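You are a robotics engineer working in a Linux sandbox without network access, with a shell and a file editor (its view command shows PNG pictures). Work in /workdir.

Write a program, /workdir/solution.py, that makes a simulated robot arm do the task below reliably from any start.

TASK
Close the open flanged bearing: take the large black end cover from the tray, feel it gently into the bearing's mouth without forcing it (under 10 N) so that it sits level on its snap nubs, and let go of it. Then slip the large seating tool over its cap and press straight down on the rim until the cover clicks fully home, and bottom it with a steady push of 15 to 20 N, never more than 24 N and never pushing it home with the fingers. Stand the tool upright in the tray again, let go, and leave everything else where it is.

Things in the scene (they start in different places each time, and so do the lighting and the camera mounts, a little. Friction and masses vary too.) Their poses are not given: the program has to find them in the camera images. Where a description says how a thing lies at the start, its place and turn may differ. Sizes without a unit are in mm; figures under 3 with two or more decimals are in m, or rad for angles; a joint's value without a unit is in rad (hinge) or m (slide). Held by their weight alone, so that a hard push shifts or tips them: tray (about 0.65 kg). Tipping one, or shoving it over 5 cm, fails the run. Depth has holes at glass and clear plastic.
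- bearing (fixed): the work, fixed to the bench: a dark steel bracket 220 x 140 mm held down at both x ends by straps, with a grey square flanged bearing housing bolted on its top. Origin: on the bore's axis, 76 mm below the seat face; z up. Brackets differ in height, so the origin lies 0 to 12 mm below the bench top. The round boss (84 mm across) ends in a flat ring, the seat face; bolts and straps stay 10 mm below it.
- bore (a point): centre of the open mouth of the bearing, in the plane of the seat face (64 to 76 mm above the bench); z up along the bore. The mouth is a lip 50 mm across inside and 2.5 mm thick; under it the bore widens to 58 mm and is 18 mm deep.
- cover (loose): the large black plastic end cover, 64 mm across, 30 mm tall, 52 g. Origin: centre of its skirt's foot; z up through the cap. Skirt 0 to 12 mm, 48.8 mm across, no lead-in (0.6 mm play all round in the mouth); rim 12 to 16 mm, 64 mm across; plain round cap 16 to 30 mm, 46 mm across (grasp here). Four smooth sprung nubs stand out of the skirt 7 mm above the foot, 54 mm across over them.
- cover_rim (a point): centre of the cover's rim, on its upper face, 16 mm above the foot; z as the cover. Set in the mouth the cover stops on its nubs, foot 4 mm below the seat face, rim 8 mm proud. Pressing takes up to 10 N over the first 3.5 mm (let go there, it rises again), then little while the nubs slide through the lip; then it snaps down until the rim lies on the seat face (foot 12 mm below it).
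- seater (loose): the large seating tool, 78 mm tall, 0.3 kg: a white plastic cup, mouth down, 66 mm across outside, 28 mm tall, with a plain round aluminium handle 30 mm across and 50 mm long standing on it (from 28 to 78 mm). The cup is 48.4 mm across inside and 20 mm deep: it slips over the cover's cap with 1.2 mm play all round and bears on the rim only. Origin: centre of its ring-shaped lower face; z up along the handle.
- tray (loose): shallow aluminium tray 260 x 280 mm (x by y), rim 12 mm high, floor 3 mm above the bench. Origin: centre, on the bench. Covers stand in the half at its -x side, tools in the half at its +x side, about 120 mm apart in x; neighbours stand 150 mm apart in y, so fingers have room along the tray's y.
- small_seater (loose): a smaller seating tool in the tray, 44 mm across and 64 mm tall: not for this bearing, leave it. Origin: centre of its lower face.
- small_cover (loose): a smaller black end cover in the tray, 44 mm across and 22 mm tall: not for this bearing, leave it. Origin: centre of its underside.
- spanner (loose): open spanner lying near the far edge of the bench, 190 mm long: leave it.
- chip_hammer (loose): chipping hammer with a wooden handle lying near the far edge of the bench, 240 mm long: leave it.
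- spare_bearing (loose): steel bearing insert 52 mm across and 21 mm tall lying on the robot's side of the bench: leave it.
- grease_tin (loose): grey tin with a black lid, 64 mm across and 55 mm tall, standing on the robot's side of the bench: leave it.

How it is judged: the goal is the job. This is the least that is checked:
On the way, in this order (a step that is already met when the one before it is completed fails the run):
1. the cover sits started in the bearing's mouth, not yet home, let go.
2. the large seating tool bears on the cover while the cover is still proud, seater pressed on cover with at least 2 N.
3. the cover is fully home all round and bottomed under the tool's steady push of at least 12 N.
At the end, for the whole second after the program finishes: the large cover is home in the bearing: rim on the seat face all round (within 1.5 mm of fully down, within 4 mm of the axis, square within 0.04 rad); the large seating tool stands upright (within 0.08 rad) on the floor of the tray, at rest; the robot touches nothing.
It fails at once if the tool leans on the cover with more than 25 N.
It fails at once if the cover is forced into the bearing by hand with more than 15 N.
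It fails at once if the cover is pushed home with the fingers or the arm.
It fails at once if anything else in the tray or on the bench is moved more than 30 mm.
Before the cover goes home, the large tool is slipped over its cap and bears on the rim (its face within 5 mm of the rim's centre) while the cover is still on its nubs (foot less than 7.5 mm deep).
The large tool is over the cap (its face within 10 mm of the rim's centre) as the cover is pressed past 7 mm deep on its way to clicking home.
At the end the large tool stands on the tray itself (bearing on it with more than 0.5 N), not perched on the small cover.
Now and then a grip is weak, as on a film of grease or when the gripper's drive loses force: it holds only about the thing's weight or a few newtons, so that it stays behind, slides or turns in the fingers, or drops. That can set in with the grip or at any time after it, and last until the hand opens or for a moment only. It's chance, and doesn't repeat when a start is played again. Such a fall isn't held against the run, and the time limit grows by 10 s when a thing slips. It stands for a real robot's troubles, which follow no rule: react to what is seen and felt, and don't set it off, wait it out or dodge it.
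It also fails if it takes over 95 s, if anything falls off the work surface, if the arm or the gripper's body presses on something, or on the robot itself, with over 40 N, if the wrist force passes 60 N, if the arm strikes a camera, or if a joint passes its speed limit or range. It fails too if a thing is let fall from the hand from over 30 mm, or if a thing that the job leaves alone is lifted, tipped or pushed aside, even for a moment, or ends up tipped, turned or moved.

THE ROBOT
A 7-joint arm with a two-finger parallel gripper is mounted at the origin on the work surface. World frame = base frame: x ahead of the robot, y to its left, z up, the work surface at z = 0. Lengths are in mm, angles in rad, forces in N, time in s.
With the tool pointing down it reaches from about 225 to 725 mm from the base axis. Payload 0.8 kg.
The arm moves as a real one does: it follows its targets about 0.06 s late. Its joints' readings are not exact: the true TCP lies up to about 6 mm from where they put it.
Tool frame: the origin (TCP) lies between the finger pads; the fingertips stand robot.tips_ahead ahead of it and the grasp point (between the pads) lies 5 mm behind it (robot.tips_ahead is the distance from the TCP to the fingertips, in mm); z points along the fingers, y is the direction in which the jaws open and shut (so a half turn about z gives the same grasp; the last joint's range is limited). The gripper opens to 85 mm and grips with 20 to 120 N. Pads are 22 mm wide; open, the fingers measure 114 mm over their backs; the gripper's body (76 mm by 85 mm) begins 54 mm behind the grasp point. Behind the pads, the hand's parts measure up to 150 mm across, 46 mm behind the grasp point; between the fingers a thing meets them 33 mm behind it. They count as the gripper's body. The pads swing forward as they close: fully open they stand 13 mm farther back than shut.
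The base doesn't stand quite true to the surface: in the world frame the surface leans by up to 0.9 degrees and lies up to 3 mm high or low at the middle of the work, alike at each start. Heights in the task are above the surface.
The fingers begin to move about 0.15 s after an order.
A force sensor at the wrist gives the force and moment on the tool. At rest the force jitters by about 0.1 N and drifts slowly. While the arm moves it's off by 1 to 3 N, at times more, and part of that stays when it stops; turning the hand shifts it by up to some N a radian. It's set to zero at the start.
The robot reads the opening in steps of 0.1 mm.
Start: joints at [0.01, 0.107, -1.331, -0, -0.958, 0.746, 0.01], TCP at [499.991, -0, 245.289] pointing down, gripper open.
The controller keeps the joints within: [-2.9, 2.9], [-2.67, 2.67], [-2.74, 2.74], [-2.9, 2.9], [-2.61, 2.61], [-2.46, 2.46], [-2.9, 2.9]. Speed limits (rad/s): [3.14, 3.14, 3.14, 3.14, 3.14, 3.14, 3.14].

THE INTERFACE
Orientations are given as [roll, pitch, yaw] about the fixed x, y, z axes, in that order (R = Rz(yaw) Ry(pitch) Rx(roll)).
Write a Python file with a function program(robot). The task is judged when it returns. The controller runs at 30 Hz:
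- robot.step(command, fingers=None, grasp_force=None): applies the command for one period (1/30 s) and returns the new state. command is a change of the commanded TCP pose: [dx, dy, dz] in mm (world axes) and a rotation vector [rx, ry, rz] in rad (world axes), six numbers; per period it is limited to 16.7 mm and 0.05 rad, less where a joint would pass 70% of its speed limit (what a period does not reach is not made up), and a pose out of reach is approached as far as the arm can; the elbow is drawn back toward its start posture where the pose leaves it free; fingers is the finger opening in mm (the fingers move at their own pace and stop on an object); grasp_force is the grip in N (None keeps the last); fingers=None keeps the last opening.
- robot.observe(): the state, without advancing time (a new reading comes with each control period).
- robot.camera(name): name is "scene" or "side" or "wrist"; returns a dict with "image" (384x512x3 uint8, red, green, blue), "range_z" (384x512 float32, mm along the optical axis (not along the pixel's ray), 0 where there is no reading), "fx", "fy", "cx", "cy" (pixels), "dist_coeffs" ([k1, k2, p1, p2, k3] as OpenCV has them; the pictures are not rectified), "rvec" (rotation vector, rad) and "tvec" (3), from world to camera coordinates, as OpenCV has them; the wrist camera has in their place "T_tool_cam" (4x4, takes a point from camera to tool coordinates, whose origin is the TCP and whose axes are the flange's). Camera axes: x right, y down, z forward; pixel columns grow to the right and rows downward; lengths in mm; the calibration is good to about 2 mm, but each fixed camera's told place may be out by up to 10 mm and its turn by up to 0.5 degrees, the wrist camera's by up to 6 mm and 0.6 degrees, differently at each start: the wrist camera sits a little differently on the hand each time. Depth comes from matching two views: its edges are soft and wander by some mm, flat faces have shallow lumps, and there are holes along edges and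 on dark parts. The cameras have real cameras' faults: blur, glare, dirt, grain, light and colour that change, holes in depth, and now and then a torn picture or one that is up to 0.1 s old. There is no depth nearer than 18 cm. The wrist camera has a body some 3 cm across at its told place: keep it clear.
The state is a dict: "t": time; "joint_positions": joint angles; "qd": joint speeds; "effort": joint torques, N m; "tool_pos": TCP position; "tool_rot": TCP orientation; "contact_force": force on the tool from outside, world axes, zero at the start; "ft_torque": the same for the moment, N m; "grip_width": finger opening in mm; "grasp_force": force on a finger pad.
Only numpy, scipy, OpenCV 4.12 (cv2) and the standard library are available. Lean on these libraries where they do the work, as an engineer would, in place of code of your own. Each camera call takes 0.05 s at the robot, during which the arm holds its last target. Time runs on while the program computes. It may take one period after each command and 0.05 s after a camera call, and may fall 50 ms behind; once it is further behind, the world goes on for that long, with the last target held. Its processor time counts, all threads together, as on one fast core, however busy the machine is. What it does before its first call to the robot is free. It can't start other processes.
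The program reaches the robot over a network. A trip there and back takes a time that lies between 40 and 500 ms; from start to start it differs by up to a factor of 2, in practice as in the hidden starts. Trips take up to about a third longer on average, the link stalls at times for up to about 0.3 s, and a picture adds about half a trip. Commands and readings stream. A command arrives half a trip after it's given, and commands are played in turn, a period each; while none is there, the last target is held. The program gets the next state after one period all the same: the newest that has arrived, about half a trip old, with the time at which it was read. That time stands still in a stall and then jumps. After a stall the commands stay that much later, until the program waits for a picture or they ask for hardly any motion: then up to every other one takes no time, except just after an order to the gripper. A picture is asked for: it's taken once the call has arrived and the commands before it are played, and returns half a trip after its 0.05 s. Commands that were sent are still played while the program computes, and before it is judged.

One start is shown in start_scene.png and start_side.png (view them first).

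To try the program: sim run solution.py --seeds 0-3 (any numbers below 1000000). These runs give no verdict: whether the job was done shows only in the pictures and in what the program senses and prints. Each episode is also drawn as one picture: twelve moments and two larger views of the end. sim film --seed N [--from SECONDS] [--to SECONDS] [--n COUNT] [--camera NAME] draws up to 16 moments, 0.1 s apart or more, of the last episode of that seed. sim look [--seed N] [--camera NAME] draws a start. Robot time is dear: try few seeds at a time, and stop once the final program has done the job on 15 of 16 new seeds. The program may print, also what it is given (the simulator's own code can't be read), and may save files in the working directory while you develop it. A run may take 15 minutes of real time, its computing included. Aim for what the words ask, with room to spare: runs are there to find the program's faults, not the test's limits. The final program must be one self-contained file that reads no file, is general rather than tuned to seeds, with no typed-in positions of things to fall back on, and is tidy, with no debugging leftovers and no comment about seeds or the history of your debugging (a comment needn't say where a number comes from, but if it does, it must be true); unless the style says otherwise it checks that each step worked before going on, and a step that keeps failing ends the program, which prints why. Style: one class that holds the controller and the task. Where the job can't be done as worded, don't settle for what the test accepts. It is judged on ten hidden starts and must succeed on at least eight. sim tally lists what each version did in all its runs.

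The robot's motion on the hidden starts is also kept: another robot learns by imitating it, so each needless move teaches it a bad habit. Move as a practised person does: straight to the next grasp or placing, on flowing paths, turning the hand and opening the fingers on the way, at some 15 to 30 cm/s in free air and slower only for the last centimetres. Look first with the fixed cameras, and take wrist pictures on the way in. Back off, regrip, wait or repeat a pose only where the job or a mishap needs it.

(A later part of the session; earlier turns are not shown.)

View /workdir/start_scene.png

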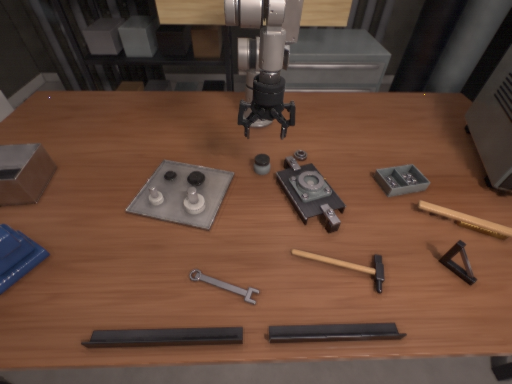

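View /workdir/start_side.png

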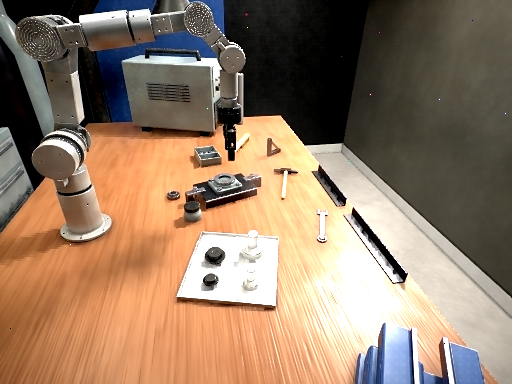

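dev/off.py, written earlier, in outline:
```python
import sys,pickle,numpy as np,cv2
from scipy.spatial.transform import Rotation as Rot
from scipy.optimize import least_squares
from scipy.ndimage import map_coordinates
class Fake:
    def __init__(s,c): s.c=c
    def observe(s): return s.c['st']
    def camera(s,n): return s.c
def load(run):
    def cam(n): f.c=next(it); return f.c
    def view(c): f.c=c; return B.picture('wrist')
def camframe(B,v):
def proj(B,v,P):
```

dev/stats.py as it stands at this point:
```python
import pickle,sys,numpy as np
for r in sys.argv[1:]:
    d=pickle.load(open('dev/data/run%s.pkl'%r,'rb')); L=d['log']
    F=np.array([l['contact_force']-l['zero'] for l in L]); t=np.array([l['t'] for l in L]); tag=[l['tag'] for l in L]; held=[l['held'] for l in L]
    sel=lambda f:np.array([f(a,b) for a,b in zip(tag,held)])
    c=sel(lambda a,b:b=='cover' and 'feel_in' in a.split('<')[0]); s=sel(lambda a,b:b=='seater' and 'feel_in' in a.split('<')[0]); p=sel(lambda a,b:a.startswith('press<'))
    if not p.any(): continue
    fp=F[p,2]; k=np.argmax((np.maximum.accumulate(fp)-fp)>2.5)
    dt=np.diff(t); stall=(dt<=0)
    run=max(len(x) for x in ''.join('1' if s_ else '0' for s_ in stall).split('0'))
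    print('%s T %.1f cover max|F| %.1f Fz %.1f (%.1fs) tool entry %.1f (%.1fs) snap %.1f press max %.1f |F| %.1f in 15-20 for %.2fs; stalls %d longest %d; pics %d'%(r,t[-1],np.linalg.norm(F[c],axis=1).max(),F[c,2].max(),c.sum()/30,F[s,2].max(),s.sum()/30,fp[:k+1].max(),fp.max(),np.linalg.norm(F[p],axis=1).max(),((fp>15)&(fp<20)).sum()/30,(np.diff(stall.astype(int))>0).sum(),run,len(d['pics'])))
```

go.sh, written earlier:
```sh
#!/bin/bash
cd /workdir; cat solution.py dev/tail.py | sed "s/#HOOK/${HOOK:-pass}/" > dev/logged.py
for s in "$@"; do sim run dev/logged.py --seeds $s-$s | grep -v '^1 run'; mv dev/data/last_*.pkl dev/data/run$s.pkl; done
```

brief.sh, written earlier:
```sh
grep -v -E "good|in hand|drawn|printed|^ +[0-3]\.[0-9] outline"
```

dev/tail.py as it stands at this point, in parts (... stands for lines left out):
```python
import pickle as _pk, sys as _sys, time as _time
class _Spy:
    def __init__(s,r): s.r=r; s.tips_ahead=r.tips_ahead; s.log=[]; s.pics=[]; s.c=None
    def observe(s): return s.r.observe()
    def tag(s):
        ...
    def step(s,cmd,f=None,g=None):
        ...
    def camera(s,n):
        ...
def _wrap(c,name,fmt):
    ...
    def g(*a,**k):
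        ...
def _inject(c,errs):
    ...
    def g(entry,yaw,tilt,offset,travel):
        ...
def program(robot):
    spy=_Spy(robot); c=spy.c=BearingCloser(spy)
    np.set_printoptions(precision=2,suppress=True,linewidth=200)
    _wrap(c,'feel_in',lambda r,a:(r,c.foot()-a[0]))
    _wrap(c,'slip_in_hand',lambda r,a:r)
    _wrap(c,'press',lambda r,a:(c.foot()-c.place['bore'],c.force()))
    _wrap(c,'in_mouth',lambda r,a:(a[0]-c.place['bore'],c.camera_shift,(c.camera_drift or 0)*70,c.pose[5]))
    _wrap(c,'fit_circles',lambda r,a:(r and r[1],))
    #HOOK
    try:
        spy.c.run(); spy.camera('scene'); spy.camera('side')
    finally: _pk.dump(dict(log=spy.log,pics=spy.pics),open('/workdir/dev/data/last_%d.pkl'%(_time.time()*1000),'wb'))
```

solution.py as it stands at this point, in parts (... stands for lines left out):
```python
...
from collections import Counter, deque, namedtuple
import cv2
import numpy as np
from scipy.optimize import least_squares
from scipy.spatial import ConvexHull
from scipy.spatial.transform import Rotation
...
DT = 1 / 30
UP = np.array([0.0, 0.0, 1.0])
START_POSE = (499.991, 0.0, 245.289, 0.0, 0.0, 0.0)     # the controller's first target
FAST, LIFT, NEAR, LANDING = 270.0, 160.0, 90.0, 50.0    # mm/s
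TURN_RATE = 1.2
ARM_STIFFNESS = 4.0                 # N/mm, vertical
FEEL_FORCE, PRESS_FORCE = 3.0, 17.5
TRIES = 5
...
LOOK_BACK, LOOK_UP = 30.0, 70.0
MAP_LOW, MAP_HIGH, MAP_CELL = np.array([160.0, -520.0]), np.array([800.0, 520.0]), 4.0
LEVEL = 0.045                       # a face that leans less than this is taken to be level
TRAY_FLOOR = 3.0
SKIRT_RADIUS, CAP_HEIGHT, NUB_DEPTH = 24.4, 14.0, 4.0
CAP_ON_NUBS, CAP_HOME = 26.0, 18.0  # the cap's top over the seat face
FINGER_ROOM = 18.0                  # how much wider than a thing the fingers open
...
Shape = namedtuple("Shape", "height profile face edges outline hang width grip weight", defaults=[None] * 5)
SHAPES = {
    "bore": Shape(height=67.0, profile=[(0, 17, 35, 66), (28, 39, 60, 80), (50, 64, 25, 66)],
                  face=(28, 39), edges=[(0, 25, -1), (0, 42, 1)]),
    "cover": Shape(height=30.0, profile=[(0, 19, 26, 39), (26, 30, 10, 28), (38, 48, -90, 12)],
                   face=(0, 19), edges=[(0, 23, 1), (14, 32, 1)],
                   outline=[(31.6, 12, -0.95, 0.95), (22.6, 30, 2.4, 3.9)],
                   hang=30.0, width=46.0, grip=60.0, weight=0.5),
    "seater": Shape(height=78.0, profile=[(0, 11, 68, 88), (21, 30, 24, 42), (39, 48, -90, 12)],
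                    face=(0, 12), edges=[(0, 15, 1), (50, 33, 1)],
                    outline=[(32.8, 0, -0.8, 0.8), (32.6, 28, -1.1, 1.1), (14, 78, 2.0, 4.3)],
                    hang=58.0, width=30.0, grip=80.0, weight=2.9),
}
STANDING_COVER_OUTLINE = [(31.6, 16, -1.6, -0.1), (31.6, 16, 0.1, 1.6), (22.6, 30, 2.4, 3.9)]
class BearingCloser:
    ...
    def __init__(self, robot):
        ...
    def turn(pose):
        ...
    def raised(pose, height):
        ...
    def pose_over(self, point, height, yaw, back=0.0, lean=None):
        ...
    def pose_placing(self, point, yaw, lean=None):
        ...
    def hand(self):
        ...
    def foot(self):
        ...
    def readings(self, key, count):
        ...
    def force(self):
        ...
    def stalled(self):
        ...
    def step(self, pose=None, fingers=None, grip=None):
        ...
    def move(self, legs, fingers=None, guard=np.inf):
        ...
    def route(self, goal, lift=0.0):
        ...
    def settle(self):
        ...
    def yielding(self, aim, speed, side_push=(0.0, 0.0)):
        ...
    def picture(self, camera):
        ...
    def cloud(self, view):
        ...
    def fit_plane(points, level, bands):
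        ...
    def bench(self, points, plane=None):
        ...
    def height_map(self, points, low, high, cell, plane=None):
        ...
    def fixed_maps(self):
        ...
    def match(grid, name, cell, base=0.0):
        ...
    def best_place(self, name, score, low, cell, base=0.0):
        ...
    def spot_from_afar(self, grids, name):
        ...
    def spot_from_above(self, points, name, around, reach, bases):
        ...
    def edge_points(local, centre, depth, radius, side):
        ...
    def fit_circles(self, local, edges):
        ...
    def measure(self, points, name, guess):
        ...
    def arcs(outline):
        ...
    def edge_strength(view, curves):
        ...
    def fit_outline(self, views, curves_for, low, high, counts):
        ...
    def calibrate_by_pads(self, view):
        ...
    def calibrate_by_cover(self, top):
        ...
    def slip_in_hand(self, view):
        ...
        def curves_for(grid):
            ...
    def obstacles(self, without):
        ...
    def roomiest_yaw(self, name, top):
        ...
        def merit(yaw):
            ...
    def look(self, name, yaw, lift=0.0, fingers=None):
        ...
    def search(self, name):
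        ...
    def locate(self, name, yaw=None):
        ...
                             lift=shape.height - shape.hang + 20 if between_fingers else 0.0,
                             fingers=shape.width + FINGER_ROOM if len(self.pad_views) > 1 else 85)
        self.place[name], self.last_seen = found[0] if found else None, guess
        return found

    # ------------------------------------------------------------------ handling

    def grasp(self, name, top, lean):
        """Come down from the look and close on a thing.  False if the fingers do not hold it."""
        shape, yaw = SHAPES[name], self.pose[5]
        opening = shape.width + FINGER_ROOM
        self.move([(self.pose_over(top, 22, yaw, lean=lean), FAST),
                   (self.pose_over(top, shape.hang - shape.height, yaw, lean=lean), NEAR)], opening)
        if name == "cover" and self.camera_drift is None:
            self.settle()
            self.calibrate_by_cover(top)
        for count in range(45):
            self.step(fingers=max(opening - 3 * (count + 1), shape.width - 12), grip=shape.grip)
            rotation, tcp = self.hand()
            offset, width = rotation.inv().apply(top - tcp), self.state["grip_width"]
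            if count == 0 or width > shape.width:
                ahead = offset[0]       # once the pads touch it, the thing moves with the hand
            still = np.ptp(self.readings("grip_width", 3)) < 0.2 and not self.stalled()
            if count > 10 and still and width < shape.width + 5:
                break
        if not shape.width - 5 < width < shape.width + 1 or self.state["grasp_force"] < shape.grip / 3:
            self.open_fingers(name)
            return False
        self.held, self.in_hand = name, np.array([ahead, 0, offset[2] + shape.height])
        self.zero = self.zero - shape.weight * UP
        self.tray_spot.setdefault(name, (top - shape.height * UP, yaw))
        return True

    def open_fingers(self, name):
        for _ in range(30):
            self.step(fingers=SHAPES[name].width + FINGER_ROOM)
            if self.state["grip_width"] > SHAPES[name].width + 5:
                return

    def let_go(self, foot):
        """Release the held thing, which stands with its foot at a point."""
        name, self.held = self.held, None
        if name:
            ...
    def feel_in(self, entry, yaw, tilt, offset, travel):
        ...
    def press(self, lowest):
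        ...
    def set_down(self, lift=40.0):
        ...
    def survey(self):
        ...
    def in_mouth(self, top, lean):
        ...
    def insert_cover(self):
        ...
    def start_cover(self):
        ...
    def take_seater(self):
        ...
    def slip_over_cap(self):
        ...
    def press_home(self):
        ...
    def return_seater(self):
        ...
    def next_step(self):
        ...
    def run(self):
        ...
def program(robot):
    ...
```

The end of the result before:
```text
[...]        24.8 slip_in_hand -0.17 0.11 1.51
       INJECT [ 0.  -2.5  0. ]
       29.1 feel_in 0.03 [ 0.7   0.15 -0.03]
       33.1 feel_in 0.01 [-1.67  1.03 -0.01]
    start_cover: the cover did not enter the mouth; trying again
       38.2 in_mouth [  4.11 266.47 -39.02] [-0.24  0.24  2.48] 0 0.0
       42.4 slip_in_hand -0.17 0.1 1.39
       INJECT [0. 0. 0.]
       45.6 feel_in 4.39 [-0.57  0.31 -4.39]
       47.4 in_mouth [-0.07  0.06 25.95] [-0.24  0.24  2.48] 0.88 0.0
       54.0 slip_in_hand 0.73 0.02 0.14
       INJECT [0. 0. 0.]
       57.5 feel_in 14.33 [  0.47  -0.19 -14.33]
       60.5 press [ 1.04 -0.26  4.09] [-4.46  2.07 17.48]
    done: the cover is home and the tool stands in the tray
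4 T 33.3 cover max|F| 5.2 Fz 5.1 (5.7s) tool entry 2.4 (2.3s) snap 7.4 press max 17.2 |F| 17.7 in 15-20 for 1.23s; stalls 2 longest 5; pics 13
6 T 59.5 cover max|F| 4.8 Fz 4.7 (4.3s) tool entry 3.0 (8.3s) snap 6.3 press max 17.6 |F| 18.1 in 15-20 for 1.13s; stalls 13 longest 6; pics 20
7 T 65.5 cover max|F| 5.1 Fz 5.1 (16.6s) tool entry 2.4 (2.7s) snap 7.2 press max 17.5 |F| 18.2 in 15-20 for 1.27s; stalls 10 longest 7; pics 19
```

```bash
cd /workdir; python3 - <<'EOF'
import pickle,numpy as np
L=pickle.load(open('dev/data/run6.pkl','rb'))['log']
print([(round(l['t'],2),round(l['grip_width'],1),round(l['grasp_force'],1)) for l in L if 14<l['t']<15.6 and l['tag'].startswith(('grasp','open'))])
EOF
cat > dev/endcheck.py <<'EOF'
import sys; sys.path.insert(0,'dev')
from off import *
rows=[]
for r in sys.argv[1:]:
    d=pickle.load(open('dev/data/run%s.pkl'%r,'rb')); P=d['pics']
    f=Fake(P[0]); B=S.BearingCloser(f); M=[]
    for c in (P[0],P[-2]):
        f.c=c; W=B.cloud(B.picture(c['cam'])); pl=B.fit_plane(W,0,(25,10,5,3)); M.append((W,pl))
    G=[B.height_map(W,S.MAP_LOW,S.MAP_HIGH,4.,pl) for W,pl in M]; B.plane=M[0][1]
    b=B.spot_from_afar(G[:1],'bore'); out=[]
    for W,pl in M:
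        h=W[:,2]-B.bench(W,pl); rr=np.linalg.norm(W[:,:2]-b[:2],axis=1); out.append((np.median(h[(rr>28)&(rr<38)]),np.median(h[(rr<15)&(h>40)])))
    print(r,'cap over seat at end %.1f'%(out[1][1]-out[0][0]))
    a,e=[cv2.resize(c['image'][125:325,70:440,::-1],None,fx=1.7,fy=1.7,interpolation=cv2.INTER_CUBIC) for c in (P[0],P[-2])]
    g=[cv2.cvtColor(x,cv2.COLOR_BGR2GRAY).astype(np.float32) for x in (a,e)]; g[1]*=np.median(g[0])/np.median(g[1])
    rows.append(np.hstack([a,e,np.clip(np.dstack([g[0],g[0],g[1]]),0,255).astype(np.uint8)]))
cv2.imwrite('pics/tmp.png',np.vstack(rows))
EOF
python3 dev/endcheck.py 4 6 7
```

View /workdir/pics/tmp.png

```text
[(14.46, 48.0, 0.0), (14.49, 48.0, 0.0), (14.53, 48.0, 0.0), (14.56, 48.0, 0.0), (14.58, 48.0, 0.0), (14.59, 48.0, 0.0), (14.59, 48.0, 0.0), (14.59, 48.0, 0.0), (14.59, 48.0, 0.0), (14.59, 48.0, 0.0), (14.59, 48.0, 0.0), (14.59, 48.0, 0.0), (14.85, 33.0, 0.0), (14.89, 33.0, 0.0), (14.93, 33.0, 0.0), (14.96, 33.0, 0.0), (14.99, 33.0, 0.0), (15.03, 31.6, 0.0), (15.06, 29.1, 35.7), (15.09, 28.2, 78.9), (15.12, 28.2, 79.2), (15.16, 28.2, 79.3), (15.19, 28.2, 79.3), (15.22, 28.2, 79.3), (15.26, 28.2, 79.3), (15.29, 28.2, 79.3), (15.32, 29.3, 24.6), (15.36, 31.0, 0.0), (15.39, 35.4, 0.0)]
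4 cap over seat at end 16.9
6 cap over seat at end 19.5
7 cap over seat at end 19.6
```

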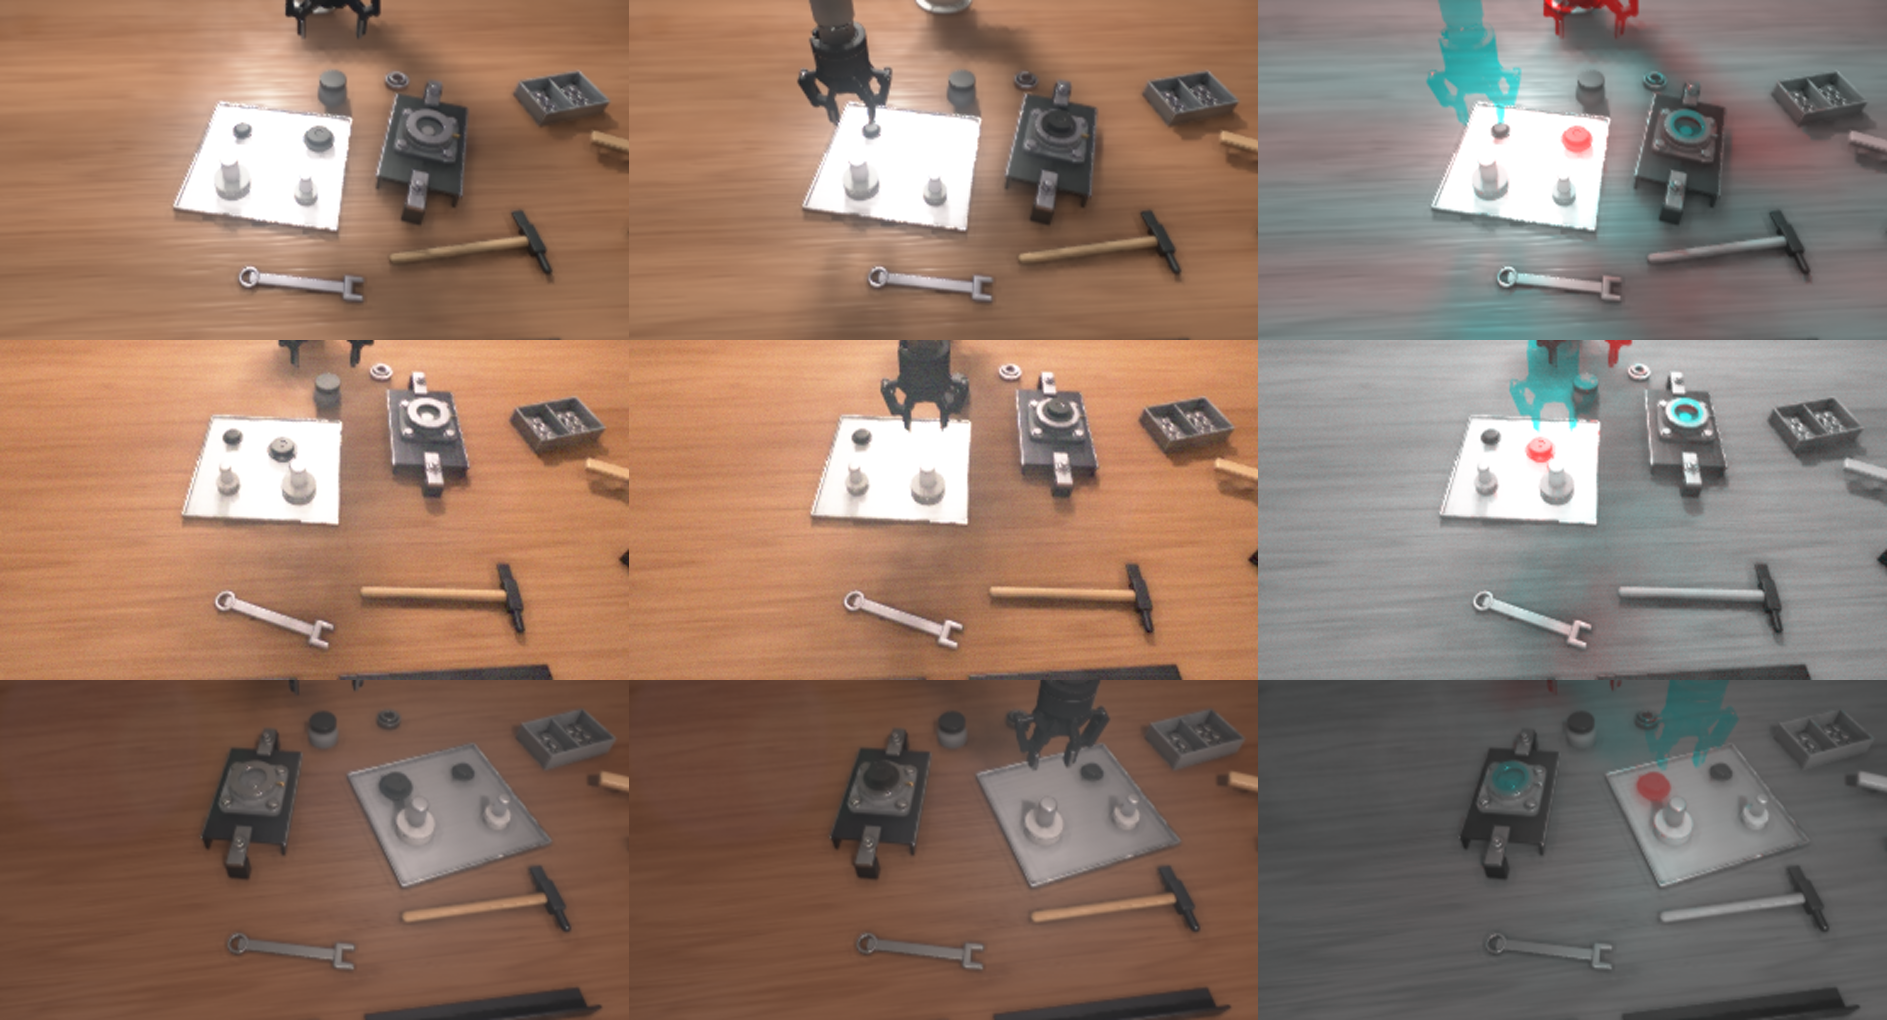

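```bash
cd /workdir; python3 - <<'EOF'
s=open('solution.py').read()
def rep(a,b,n=1):
    global s
    assert s.count(a)==n,(a,s.count(a)); s=s.replace(a,b)
a=s.index('    def grasp('); b=s.index('    def open_fingers(')
s=s[:a]+'''    def grasp(self, name, top, lean):
        """Come down from the look and take hold of a thing.  False if the fingers do not hold it."""
        shape, yaw = SHAPES[name], self.pose[5]
        self.move([(self.pose_over(top, 22, yaw, lean=lean), FAST),
                   (self.pose_over(top, shape.hang - shape.height, yaw, lean=lean), NEAR)], shape.width + FINGER_ROOM)
        if name == "cover" and self.camera_drift is None:
            self.settle()
            self.calibrate_by_cover(top)
        self.tray_spot.setdefault(name, (top - shape.height * UP, yaw))
        return any(self.close_fingers(name, top) for _ in range(2))

    def close_fingers(self, name, top):
        """Close on a thing and note where it is in the hand.  Opens again on a miss or a weak grip."""
        shape = SHAPES[name]
        for count in range(45):
            self.step(fingers=max(shape.width + FINGER_ROOM - 3 * (count + 1), shape.width - 12), grip=shape.grip)
            rotation, tcp = self.hand()
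            offset, width = rotation.inv().apply(top - tcp), self.state["grip_width"]
            if count == 0 or width > shape.width:
                ahead = offset[0]       # once the pads touch it, the thing moves with the hand
            if width < shape.width - 0.7 and np.ptp(self.readings("grip_width", 3)) < 0.2 and not self.stalled():
                break
        if not shape.width - 5 < width < shape.width + 1 or self.state["grasp_force"] < shape.grip / 3:
            print(f"no firm grip on the {name}")
            self.open_fingers(name)
            return False
        self.held, self.in_hand = name, np.array([ahead, 0, offset[2] + shape.height])
        self.zero = self.zero - shape.weight * UP
        return True

'''+s[b:]
open('solution.py','w').write(s)
t=open('dev/tail.py').read()
t=t.replace("spy.camera('side')\n","""spy.camera('side')
        if c.tool_back and globals().get('ENDLOOK'):
            c.place['cover']=c.place['bore']+18*UP; r,v=c.look('cover',c.bearing_yaw); W=c.cloud(v); q=np.linalg.norm(W[:,:2]-r[0][:2],axis=1)
            a=c.fit_plane(W[(q>8)&(q<20)],r[0][2],(4,2,1)); b=c.fit_plane(W[(q>35)&(q<40)],r[0][2]-18,(4,2,1))
            print('   END cap over seat %.2f tilt %.3f off-axis'%(c.bench(r[0],a)-c.bench(r[0],b),np.linalg.norm(a[:2]-b[:2])),(r[0]-c.place['bore'])[:2])
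""")
open('dev/tail.py','w').write(t)
EOF
awk 'length>120' solution.py
HOOK="globals()['ENDLOOK']=1" dev/go.sh 20 21 22 23 24 25 | bash dev/brief.sh; python3 dev/stats.py 20 21 22 23 24 25
```

```text
seed 20: ran (42.11 s, 0.47 s of it while the program computed)
  peaks (forces smoothed over 0.04 s; joint_speed as a share of its limit): {'wrist_N': 15.11, 'joint_speed': 0.27}
       2.1 in_mouth [-167.75  351.74  -38.14] [-1.   -1.52  3.76] 0 0.4
       7.3 slip_in_hand 0.27 0.02 0.73
       10.4 feel_in 4.12 [-0.58  0.06 -4.12]
       12.1 in_mouth [-0.15 -0.47 26.29] [-1.   -1.52  3.76] 0.76 0.4
       19.9 slip_in_hand 4.8 0.03 0.66
    the tool has slid 5 mm in the fingers
       23.4 feel_in 16.61 [  0.03  -0.01 -16.61]
       24.7 press [-0.09 -0.53  0.17] [ 0.01  0.43 -0.48]
    press_home: the tool gave way in the fingers; trying again
       31.2 press [-0.12 -0.65  3.62] [-4.35  2.41 17.32]
    done: the cover is home and the tool stands in the tray
       END cap over seat 18.03 tilt 0.004 off-axis [-0.57  0.3 ]
seed 21: ran (38.08 s, 0.44 s of it while the program computed)
  peaks (forces smoothed over 0.04 s; joint_speed as a share of its limit): {'wrist_N': 13.59, 'joint_speed': 0.2}
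       2.6 in_mouth [   3.69 -544.66  -40.54] [-2.24 -1.48  2.24] 0 0.0
       8.2 slip_in_hand 0.47 0.08 1.75
       11.5 feel_in 3.53 [-0.06 -0.05 -3.53]
       13.3 in_mouth [-0.39 -0.51 25.65] [-2.24 -1.48  2.24] 0.26 0.0
       21.1 slip_in_hand 3.13 0.0 1.24
       24.2 feel_in 13.63 [  0.31   0.27 -13.63]
       27.5 press [1.21 0.47 4.62] [-2.73 -2.15 17.09]
    done: the cover is home and the tool stands in the tray
       END cap over seat 18.03 tilt 0.001 off-axis [-0.43 -0.44]
seed 22: ran (35.18 s, 0.47 s of it while the program computed)
  peaks (forces smoothed over 0.04 s; joint_speed as a share of its limit): {'wrist_N': 14.19, 'joint_speed': 0.24}
       2.8 in_mouth [-230.13  313.01  -37.14] [ 1.76 -2.24 -0.76] 0 0.0
       7.7 slip_in_hand -0.6 0.0 0.27
       10.8 feel_in 4.18 [-1.31  0.41 -4.18]
       12.4 in_mouth [-1.14 -0.15 25.64] [ 1.76 -2.24 -0.76] 0.88 0.0
       18.9 slip_in_hand -0.53 0.01 0.49
       22.4 feel_in 14.39 [  0.49  -0.14 -14.39]
       25.7 press [ 0.02 -0.3   3.76] [-5.55  1.09 17.13]
    done: the cover is home and the tool stands in the tray
       END cap over seat 18.15 tilt 0.002 off-axis [-0.83 -0.21]
seed 23: ran (49.07 s, 0.4 s of it while the program computed)
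  peaks (forces smoothed over 0.04 s; joint_speed as a share of its limit): {'wrist_N': 14.2, 'joint_speed': 0.19}
       2.4 in_mouth [  27.2  -387.24  -39.78] [ 0.76 -2.    6.  ] 0 -0.5
       7.8 slip_in_hand 0.87 0.04 1.07
       11.2 feel_in 3.55 [ 0.23  0.26 -3.55]
       13.0 in_mouth [ 0.    0.21 25.75] [ 0.76 -2.    6.  ] 0.12 -0.5
       20.7 slip_in_hand 32.27 0.03 1.35
    press_home: the tool moved in the fingers; trying again
       30.9 slip_in_hand -3.0 0.03 1.01
       34.1 feel_in 14.17 [  0.2    0.1  -14.17]
       37.2 press [1.45 0.49 4.27] [-3.65 -2.07 17.39]
    done: the cover is home and the tool stands in the tray
       END cap over seat 18.00 tilt 0.003 off-axis [-0.25 -0.15]
seed 24: ran (34.08 s, 0.34 s of it while the program computed)
  peaks (forces smoothed over 0.04 s; joint_speed as a share of its limit): {'wrist_N': 15.21, 'joint_speed': 0.21}
       2.1 in_mouth [-116.02  364.53  -36.76] [-5.    3.24 -1.  ] 0 0.0
       6.5 slip_in_hand 1.3 0.03 0.32
       9.6 feel_in 4.02 [-0.78  0.73 -4.02]
       11.2 in_mouth [-0.85 -0.06 25.61] [-5.    3.24 -1.  ] 1.26 0.0
       18.0 slip_in_hand -3.07 0.03 0.53
       21.1 feel_in 14.15 [  0.34  -0.18 -14.15]
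       24.6 press [-0.22 -0.44  3.89] [-4.85  2.54 17.04]
    done: the cover is home and the tool stands in the tray
       END cap over seat 18.04 tilt 0.001 off-axis [-0.62 -0.12]
seed 25: ran (40.53 s, 0.38 s of it while the program computed)
  peaks (forces smoothed over 0.04 s; joint_speed as a share of its limit): {'wrist_N': 14.68, 'joint_speed': 0.21}
       2.7 in_mouth [ -30.91 -493.19  -41.57] [2.   2.24 1.76] 0 0.0
       7.5 slip_in_hand 0.87 0.07 1.85
       10.6 feel_in 3.56 [ 0.17 -0.13 -3.56]
       12.3 in_mouth [-0.07 -0.45 25.7 ] [2.   2.24 1.76] 1.0 0.0
       18.6 slip_in_hand 1.87 0.02 2.1
       19.6 feel_in -3.3 [0.09 0.2  3.3 ]
       22.9 feel_in 10.33 [ -0.86   0.62 -10.33]
       25.8 press [-0.79 -0.39  8.53] [-2.03 -2.77 17.52]
    press_home: the cover did not bottom; trying again
       31.2 press [0.39 0.2  4.03] [-2.49 -2.65 17.35]
    done: the cover is home and the tool stands in the tray
       END cap over seat 18.01 tilt 0.003 off-axis [-0.45 -0.23]
20 T 40.5 cover max|F| 2.7 Fz 2.2 (2.1s) tool entry 0.5 (2.7s) snap 6.5 press max 17.4 |F| 18.1 in 15-20 for 1.43s; stalls 4 longest 5; pics 17
21 T 36.4 cover max|F| 2.1 Fz 1.8 (2.2s) tool entry 2.5 (2.3s) snap 6.8 press max 17.2 |F| 17.6 in 15-20 for 1.27s; stalls 2 longest 2; pics 14
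22 T 33.6 cover max|F| 2.9 Fz 2.5 (2.0s) tool entry 2.4 (2.7s) snap 7.4 press max 17.1 |F| 18.1 in 15-20 for 1.23s; stalls 8 longest 8; pics 15
23 T 47.4 cover max|F| 3.6 Fz 3.6 (2.3s) tool entry 2.3 (2.5s) snap 6.8 press max 17.6 |F| 18.1 in 15-20 for 1.30s; stalls 6 longest 7; pics 16
24 T 32.5 cover max|F| 3.0 Fz 2.7 (2.0s) tool entry 1.8 (2.5s) snap 6.9 press max 17.1 |F| 17.9 in 15-20 for 1.27s; stalls 2 longest 6; pics 15
25 T 39.0 cover max|F| 2.0 Fz 1.6 (2.1s) tool entry 4.2 (3.0s) snap 7.5 press max 17.6 |F| 17.9 in 15-20 for 2.37s; stalls 6 longest 6; pics 18
```

```bash
cd /workdir; python3 - <<'EOF'
import pickle,numpy as np,cv2
ims=[]
for r in (20,23,25,21):
    d=pickle.load(open('dev/data/run%d.pkl'%r,'rb'))
    c=[c for c in d['pics'] if 'slip_over' in c['name']][0]
    ims.append(cv2.resize(c['image'][80:384,130:380,::-1],None,fx=1.9,fy=1.9,interpolation=cv2.INTER_CUBIC))
    L=[l for l in d['log'] if l['held']=='seater' and l['t']<c['st']['t']+5]
    print(r,[(round(l['t'],1),round(l['grip_width'],1),int(l['grasp_force'])) for l in L[::8]])
cv2.imwrite('pics/tmp.png',np.hstack(ims))
EOF
python3 dev/plot.py dev/data/run23.pkl 17 25 200
```

View /workdir/pics/tmp.png

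View /workdir/pics/tmp2.png

```text
20 [(16.5, 28.2, 78), (16.8, 28.2, 78), (17.1, 28.2, 78), (17.4, 28.2, 78), (17.6, 28.2, 78), (17.9, 28.2, 78), (18.1, 28.2, 78), (18.4, 28.2, 78), (18.7, 28.2, 79), (18.9, 28.2, 79), (19.2, 28.2, 79), (20.0, 28.2, 78), (20.3, 28.2, 78), (20.6, 28.2, 78), (20.8, 28.2, 78), (21.1, 28.2, 78), (21.4, 28.2, 78), (21.6, 28.2, 78), (21.9, 28.2, 78), (22.2, 28.2, 78), (22.4, 28.2, 78), (22.7, 28.2, 78), (23.0, 28.2, 78), (23.2, 28.2, 78), (23.5, 28.2, 78), (23.6, 28.2, 78), (24.0, 28.2, 79), (24.3, 28.2, 79)]
23 [(17.5, 28.2, 78), (17.8, 28.2, 78), (18.1, 28.2, 79), (18.3, 28.2, 78), (18.6, 28.2, 78), (18.9, 28.2, 78), (19.1, 28.2, 78), (19.4, 28.2, 78), (19.7, 28.2, 78), (19.9, 28.2, 78), (20.2, 28.2, 79), (20.5, 28.2, 79), (20.9, 28.2, 79), (21.2, 28.2, 79), (21.5, 28.2, 79), (21.7, 28.2, 79), (22.0, 28.2, 79), (22.3, 28.2, 79), (22.5, 28.2, 79), (22.8, 28.2, 79), (23.1, 28.2, 79), (23.3, 28.2, 79), (23.6, 28.2, 79), (23.9, 28.2, 79), (24.1, 28.2, 79)]
25 [(16.1, 28.2, 78), (16.4, 28.2, 78), (16.6, 28.9, 44), (16.9, 28.0, 78), (17.1, 28.0, 78), (17.4, 28.0, 78), (17.7, 28.0, 78), (17.9, 28.0, 79), (18.2, 28.0, 79), (18.6, 28.0, 79), (18.9, 28.0, 79), (19.1, 28.0, 79), (19.4, 28.0, 79), (19.7, 28.0, 79), (19.9, 28.0, 79), (20.2, 28.0, 79), (20.5, 28.0, 79), (20.8, 28.0, 79), (21.0, 28.0, 79), (21.3, 28.0, 79), (21.6, 28.0, 79), (21.8, 28.0, 79), (22.1, 28.0, 79), (22.4, 28.0, 79), (22.6, 28.0, 79), (22.9, 28.0, 79), (23.1, 28.0, 79), (23.4, 28.0, 79)]
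21 [(17.8, 28.2, 79), (18.1, 28.2, 79), (18.4, 28.2, 79), (18.6, 28.2, 79), (18.9, 28.2, 79), (19.1, 28.2, 79), (19.4, 28.2, 79), (19.7, 28.2, 79), (19.9, 28.2, 79), (20.2, 28.2, 79), (20.5, 28.2, 79), (20.7, 28.2, 79), (21.2, 28.2, 79), (21.5, 28.2, 79), (21.8, 28.2, 79), (22.0, 28.2, 79), (22.3, 28.2, 79), (22.6, 28.2, 79), (22.8, 28.2, 79), (23.1, 28.2, 79), (23.4, 28.2, 79), (23.6, 28.2, 79), (23.9, 28.2, 79), (24.2, 28.2, 79), (24.4, 28.2, 79), (24.7, 28.2, 79), (25.0, 28.2, 79), (25.2, 28.2, 79), (25.5, 28.2, 79), (25.8, 28.2, 80), (26.0, 28.2, 80)]
```

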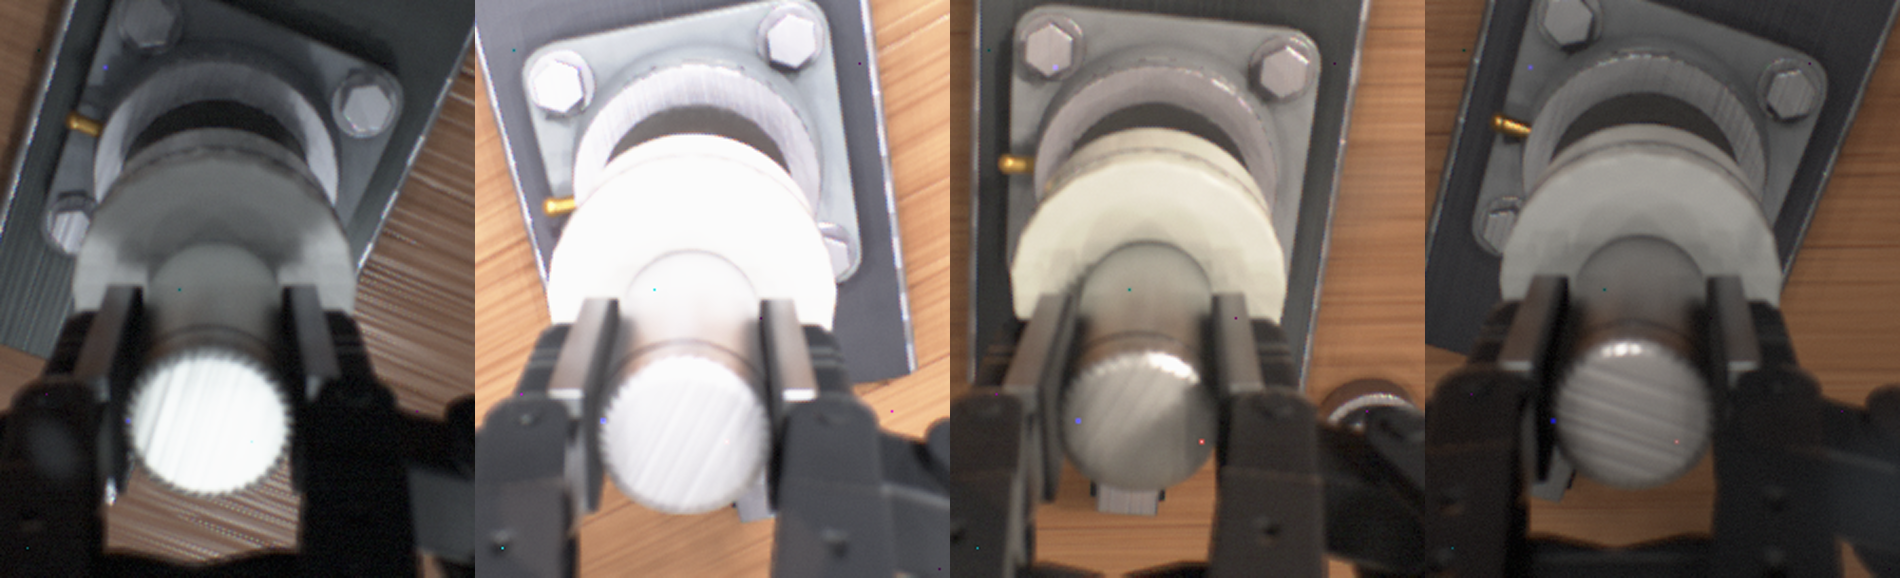

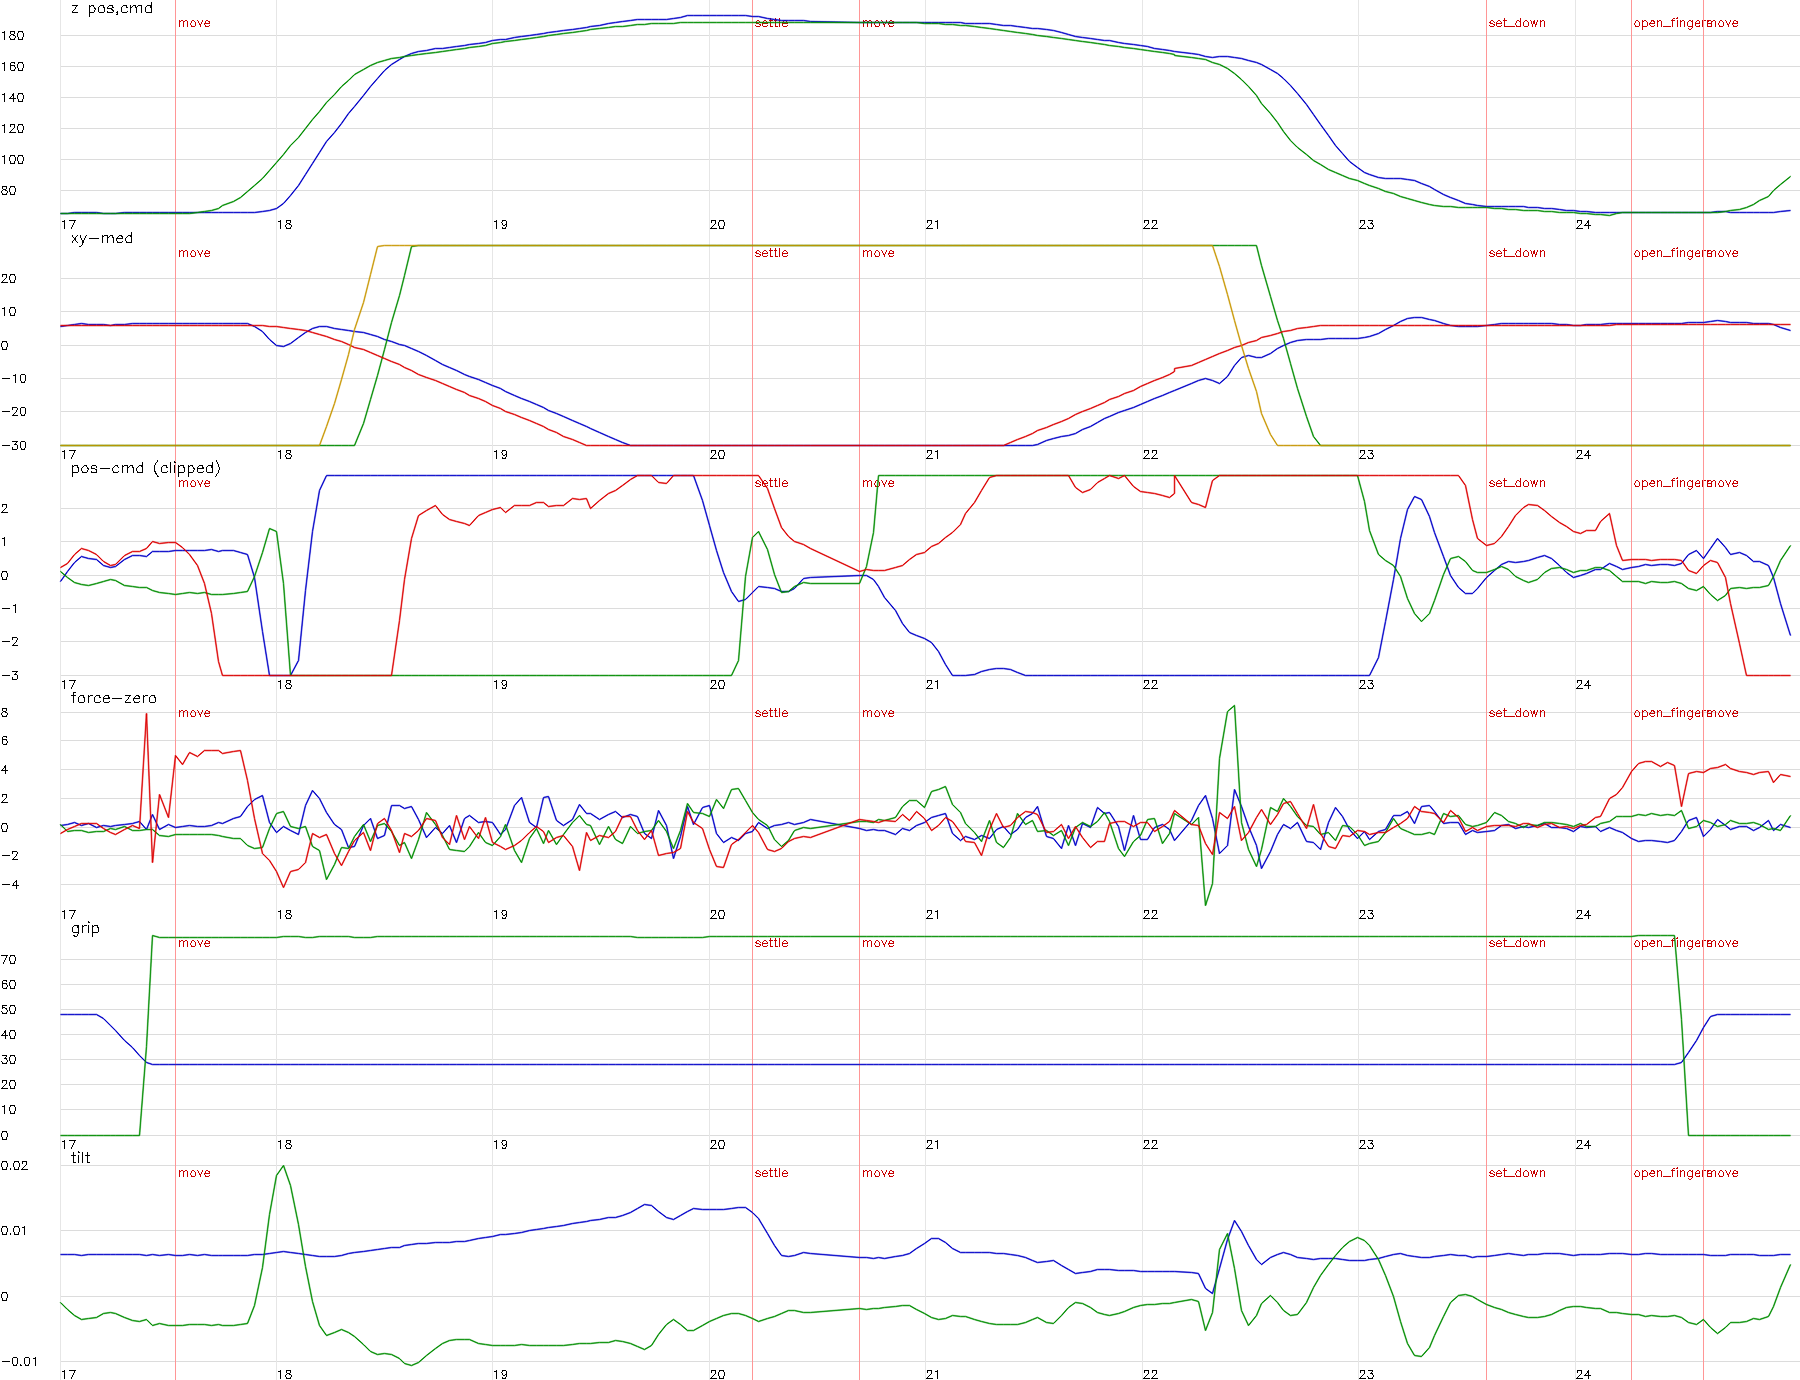

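```bash
cd /workdir; cat > dev/off5.py <<'EOF'
import sys; sys.path.insert(0,'dev')
from off import *
import glob,re
V={'cover':[],'seater':[]}
for fn in sorted(glob.glob('dev/data/run*.pkl'),key=lambda s:int(re.findall(r'\d+',s)[0])):
    d=pickle.load(open(fn,'rb')); r=int(re.findall(r'\d+',fn)[0]); seen=set()
    for c in d['pics']:
        if c['cam']=='wrist' and c['held'] and (c['held'],int(c['st']['t']/4)) not in seen:
            seen.add((c['held'],int(c['st']['t']/4)))
            B=S.BearingCloser(Fake(c)); V[c['held']].append((r,B.picture('wrist'),c['shift']))
def test(name,outline,ah=2,na=5):
    S.SHAPES[name]=S.SHAPES[name]._replace(outline=outline); sh=S.SHAPES[name]; out=[]
    for r,v,shift in V[name]:
        B.held=name;B.camera_shift=shift;B.in_hand=np.array([-.4 if name=='seater' else -.1,0,sh.hang+.7])
        fo=S.BearingCloser.fit_outline
        B.fit_outline=lambda vs,cf,lo,hi,n:fo(B,vs,cf,[-ah]+lo[1:],[ah]+hi[1:],[na]+n[1:])
        out.append(B.slip_in_hand(v))
    o=np.array(out); print(' slide',' '.join('%5.1f'%x for x in o[:,0])); print(' aside' if name=='seater' else ' swing',' '.join('%5.2f'%x for x in o[:,2 if name=='seater' else 1]))
if __name__=='__main__':
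    print('      ',' '.join('%5d'%x[0] for x in V['seater']))
    base=[(32.8,0,-.8,.8),(32.6,28,-1.1,1.1),(14,78,2.0,4.3)]
    for extra in ([],[(14.2,78,-1.2,1.2)],[(14.2,78,-1.2,1.2),(15,28,-1.1,1.1)],[(14.2,78,-1.2,1.2),(15,28,-1.1,1.1),(15,70,-.9,.9)],[(14.2,78,-1.2,1.2),(15,28,-1.1,1.1),(32.8,28,1.1,1.7),(32.8,28,-1.7,-1.1)]):
        print(extra)
        test('seater',base+extra); test('seater',base+extra,.6,3)
    # where do the handle's features lie?
    for r0,l0,a,b,var in ((15,28,-1.1,1.1,'r'),(15,70,-.9,.9,'l'),(14.2,78,-1.2,1.2,'r'),(14.2,78,2,4.3,'r'),(32.8,28,1.1,1.6,'r'),(32.8,14,-.8,.8,'l')):
        dx=np.arange(-3,3.01,.25) if var=='r' else np.arange(-8,8.1,1); tot=0
        for r,v,sh in V['seater']:
            cur=np.array([B.arcs([(r0+x*(var=='r'),l0+x*(var=='l'),a,b)]) for x in dx])+[-.4,0,58.7]-sh; tot=tot+B.edge_strength(v,cur)
        print(r0,l0,a,var,'best',dx[tot.argmax()],(tot/len(V['seater'])).round(1))
    print('      ',' '.join('%5d'%x[0] for x in V['cover']))
    cb=[(31.6,12,-.95,.95),(22.6,30,2.4,3.9)]
    for extra in ([],[(22.9,30,-1,1)]):
        test('cover',cb+extra); test('cover',cb+extra,.6,3)
EOF
python3 dev/off5.py
```

```text
           0     1     2     3     4     5     6     6     7     8     9    10    11    11    12    13    20    21    22    23    23    24    25
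[]
 slide  -2.2   2.7  -0.5  -1.9   2.3  -1.4  -3.5   1.5  -1.1   0.7  -0.5   1.5  13.1   2.7   1.9   1.5   4.8   3.5  -1.4  36.0  -3.0  -3.1   2.3
 aside  0.14  0.89  0.37  0.63  0.77  0.35  0.84  0.63  0.20  0.54  0.52  0.52  2.37  1.37  0.13  0.72  0.90  1.48  0.24  0.34  1.01  0.29  1.86
 slide  -1.4   2.3  -0.6  -1.8   1.1  -1.4  -3.9   1.9   0.6  -0.2  -0.6   1.1  11.1   0.7   1.9   2.7   3.1   1.9  -1.0  34.3  -1.4  -0.9   2.3
 aside  0.02  0.82  0.39  0.54  0.62  0.35  0.73  0.62  0.09  0.58  0.46  0.50  2.08  0.82  0.22  0.89  0.62  1.24  0.21  0.64  0.82  0.08  2.07
[(14.2, 78, -1.2, 1.2)]
 slide  -0.6   2.7  -0.5  -2.7   2.7  -1.4   1.1   0.7  -3.1  -0.1  -0.5   4.3  13.1   0.3   2.7   3.1   5.6   4.3  -2.2  -3.0  -3.0  -0.9   1.5
 aside  0.00  0.64  0.37  0.64  0.66  0.35  0.48  0.52  0.77  0.52  0.52  0.90  2.37  0.65  0.00  0.89  1.03  1.50  0.26  1.14  1.01  0.02  1.98
 slide  -0.6   1.9  -0.1   2.3   0.7  -1.5   1.1   1.1   1.9  -0.2  -0.6   2.3  11.1   0.7   2.7   3.1   3.1   2.7  -1.8   0.7   1.1   0.3   1.9
 aside  0.00  0.62  0.43  0.29  0.62  0.38  0.43  0.60  0.21  0.58  0.46  0.62  2.08  0.82  0.00  0.82  0.62  1.32  0.22  0.62  0.02  0.23  1.94
[(14.2, 78, -1.2, 1.2), (15, 28, -1.1, 1.1)]
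 slide  -0.6   3.6  -0.5  -2.3   3.1  -1.4   1.1   1.1  -2.7  -0.1  -0.1   4.3  12.7   2.7   2.7   3.5   5.6   2.7  -2.6  -3.0  -3.5  -1.3   1.9
 aside  0.24  0.88  0.37  0.40  0.79  0.11  0.52  0.76  0.53  0.52  0.76  1.14  2.13  1.13  0.00  1.13  1.03  1.48  0.26  1.14  0.90  0.02  1.74
 slide  -0.6   1.9  -0.1  -2.2  -6.0  -1.4   1.1   1.1   1.9   0.2  -0.2  -3.5  11.1   0.7   2.7   3.1   3.1  -1.5  -1.8   0.7   1.1   0.3   1.9
 aside  0.14  0.62  0.43  0.26  0.74  0.06  0.46  0.60  0.35  0.72  0.74  0.31  2.08  0.82  0.00  0.97  0.62  0.74  0.22  0.62  0.02  0.23  1.80
[(14.2, 78, -1.2, 1.2), (15, 28, -1.1, 1.1), (15, 70, -0.9, 0.9)]
 slide  -0.6   2.8  -0.5  -2.3   3.1  -2.2   1.1   0.7  -2.3   0.7   0.3   4.0  12.3   0.7   3.1   4.3   4.0  -0.5  -1.8  -1.0  -3.5  -0.2   1.9
 aside  0.24  0.76  0.48  0.52  0.79  0.24  0.52  0.52  0.40  0.65  0.65  1.25  2.24  0.89  0.13  1.14  0.88  0.87  0.13  0.89  0.90  0.00  1.86
 slide  -0.6   2.7  -0.1  -1.8  -7.6  -1.8   1.1   1.1  -1.8  -0.2   0.2  -3.1  11.0  -0.2   3.1   3.1   3.1  -0.6  -1.8  -1.3  -1.4  -0.6   2.7
 aside  0.29  0.62  0.29  0.33  0.62  0.14  0.46  0.60  0.47  0.58  0.68  0.38  1.73  0.72  0.08  0.97  0.62  0.81  0.08  0.97  0.68  0.14  1.78
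[(14.2, 78, -1.2, 1.2), (15, 28, -1.1, 1.1), (32.8, 28, 1.1, 1.7), (32.8, 28, -1.7, -1.1)]
 slide  -0.6   1.5  -0.6  -1.0   1.5  -1.4   1.1   1.1   1.1   0.7   0.3   4.3  13.5   1.1   1.1   2.7   4.0   3.1  -1.0   0.2   0.2  -1.0   3.2
 aside  0.24  0.52  0.41  0.00  0.53  0.11  0.52  0.76  0.22  0.65  0.65  1.14  2.26  0.78  0.37  0.89  0.77  1.37  0.00  0.76  0.28  0.02  1.71
 slide  -0.6   1.9  -1.0  -1.0   0.6  -1.0   1.5   1.1   1.1   0.7   0.2  -1.1  11.1   0.7   1.1   2.3   3.1   2.7  -1.0   0.7   0.2  -1.4   3.6
 aside  0.14  0.62  0.54  0.04  0.62  0.06  0.60  0.74  0.13  0.68  0.68  0.02  2.08  0.82  0.39  0.89  0.62  1.32  0.14  0.62  0.33  0.04  1.61
15 28 -1.1 r best -2.0 [1.7 1.7 1.8 1.8 1.8 1.8 1.8 1.8 1.8 1.7 1.6 1.5 1.4 1.3 1.3 1.2 1.2 1.1 1.1 1.1 1.1 1.1 1.1 1.  1. ]
15 70 -0.9 l best 8.0 [1.1 1.1 1.1 1.1 1.1 1.1 1.2 1.3 1.5 1.5 1.5 1.5 1.5 1.5 1.6 1.8 2. ]
14.2 78 -1.2 r best 0.0 [1.  1.1 1.2 1.3 1.4 1.6 1.7 1.8 2.  2.1 2.2 2.2 2.2 2.2 2.1 2.  1.8 1.7 1.6 1.5 1.4 1.4 1.4 1.5 1.5]
14.2 78 2 r best 0.0 [0.9 1.1 1.2 1.4 1.5 1.7 1.8 1.8 1.8 1.8 1.8 1.8 1.8 1.8 1.7 1.6 1.5 1.4 1.3 1.2 1.2 1.2 1.2 1.2 1.2]
32.8 28 1.1 r best -0.25 [0.4 0.4 0.5 0.7 0.9 1.2 1.5 1.8 2.1 2.5 2.7 2.8 2.8 2.6 2.4 2.1 1.8 1.5 1.4 1.3 1.2 1.2 1.3 1.3 1.3]
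32.8 14 -0.8 l best -8.0 [1.9 1.6 1.4 1.1 1.  1.  1.  1.1 1.2 1.3 1.3 1.4 1.3 1.4 1.3 1.3 1.3]
           0     1     2     3     4     5     6     6     7     7     7     8     9    10    11    12    13    20    21    22    23    24    25
 slide   0.2   0.7   1.3  -1.0  -0.8  -0.6   0.7   0.0  -1.6  -0.2  -0.8   0.7   0.9   1.3   0.0   0.5  -0.4  -0.4   0.3  -0.8   0.7   1.3   0.9
 swing  0.07  0.02  0.08  0.02  0.02  0.01  0.03  0.06  0.01  0.10  0.03  0.03  0.04  0.02  0.01  0.10  0.04  0.06  0.07  0.02  0.04  0.03  0.07
 slide   1.5   0.7   1.1  -1.0  -0.8  -0.6   0.2   0.0  -1.6  -0.6  -0.6   0.9   0.9   1.5   0.4   0.5   0.3  -0.2   0.3  -1.4   0.5   1.5   0.9
 swing  0.00  0.02  0.08  0.03  0.02  0.02  0.04  0.05  0.02  0.02  0.02  0.04  0.05  0.00  0.01  0.08  0.00  0.05  0.06  0.05  0.03  0.00  0.07
 slide   1.9   0.9   0.7  -0.8  -0.8  -0.8   0.9   0.7  -1.2  -0.8  -0.8   0.7   0.4   1.9   0.4   0.2   0.3   0.5   0.0  -0.4   0.7   1.5   0.4
 swing  0.01  0.01  0.02  0.01  0.01  0.01  0.01  0.01  0.01  0.02  0.01  0.01  0.03  0.01  0.01  0.04  0.01  0.00  0.01  0.00  0.04  0.01  0.01
 slide   1.7   1.1   0.9  -0.8  -0.6  -0.8   0.9   0.7  -1.0  -0.8  -0.8   0.5   0.4   1.7   0.0   0.3   0.4   0.7  -0.2  -0.6   0.4   1.5   0.5
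 swing  0.01  0.01  0.02  0.01  0.01  0.00  0.01  0.02  0.01  0.02  0.01  0.01  0.03  0.00  0.01  0.04  0.01  0.00  0.01  0.00  0.03  0.01  0.01
```

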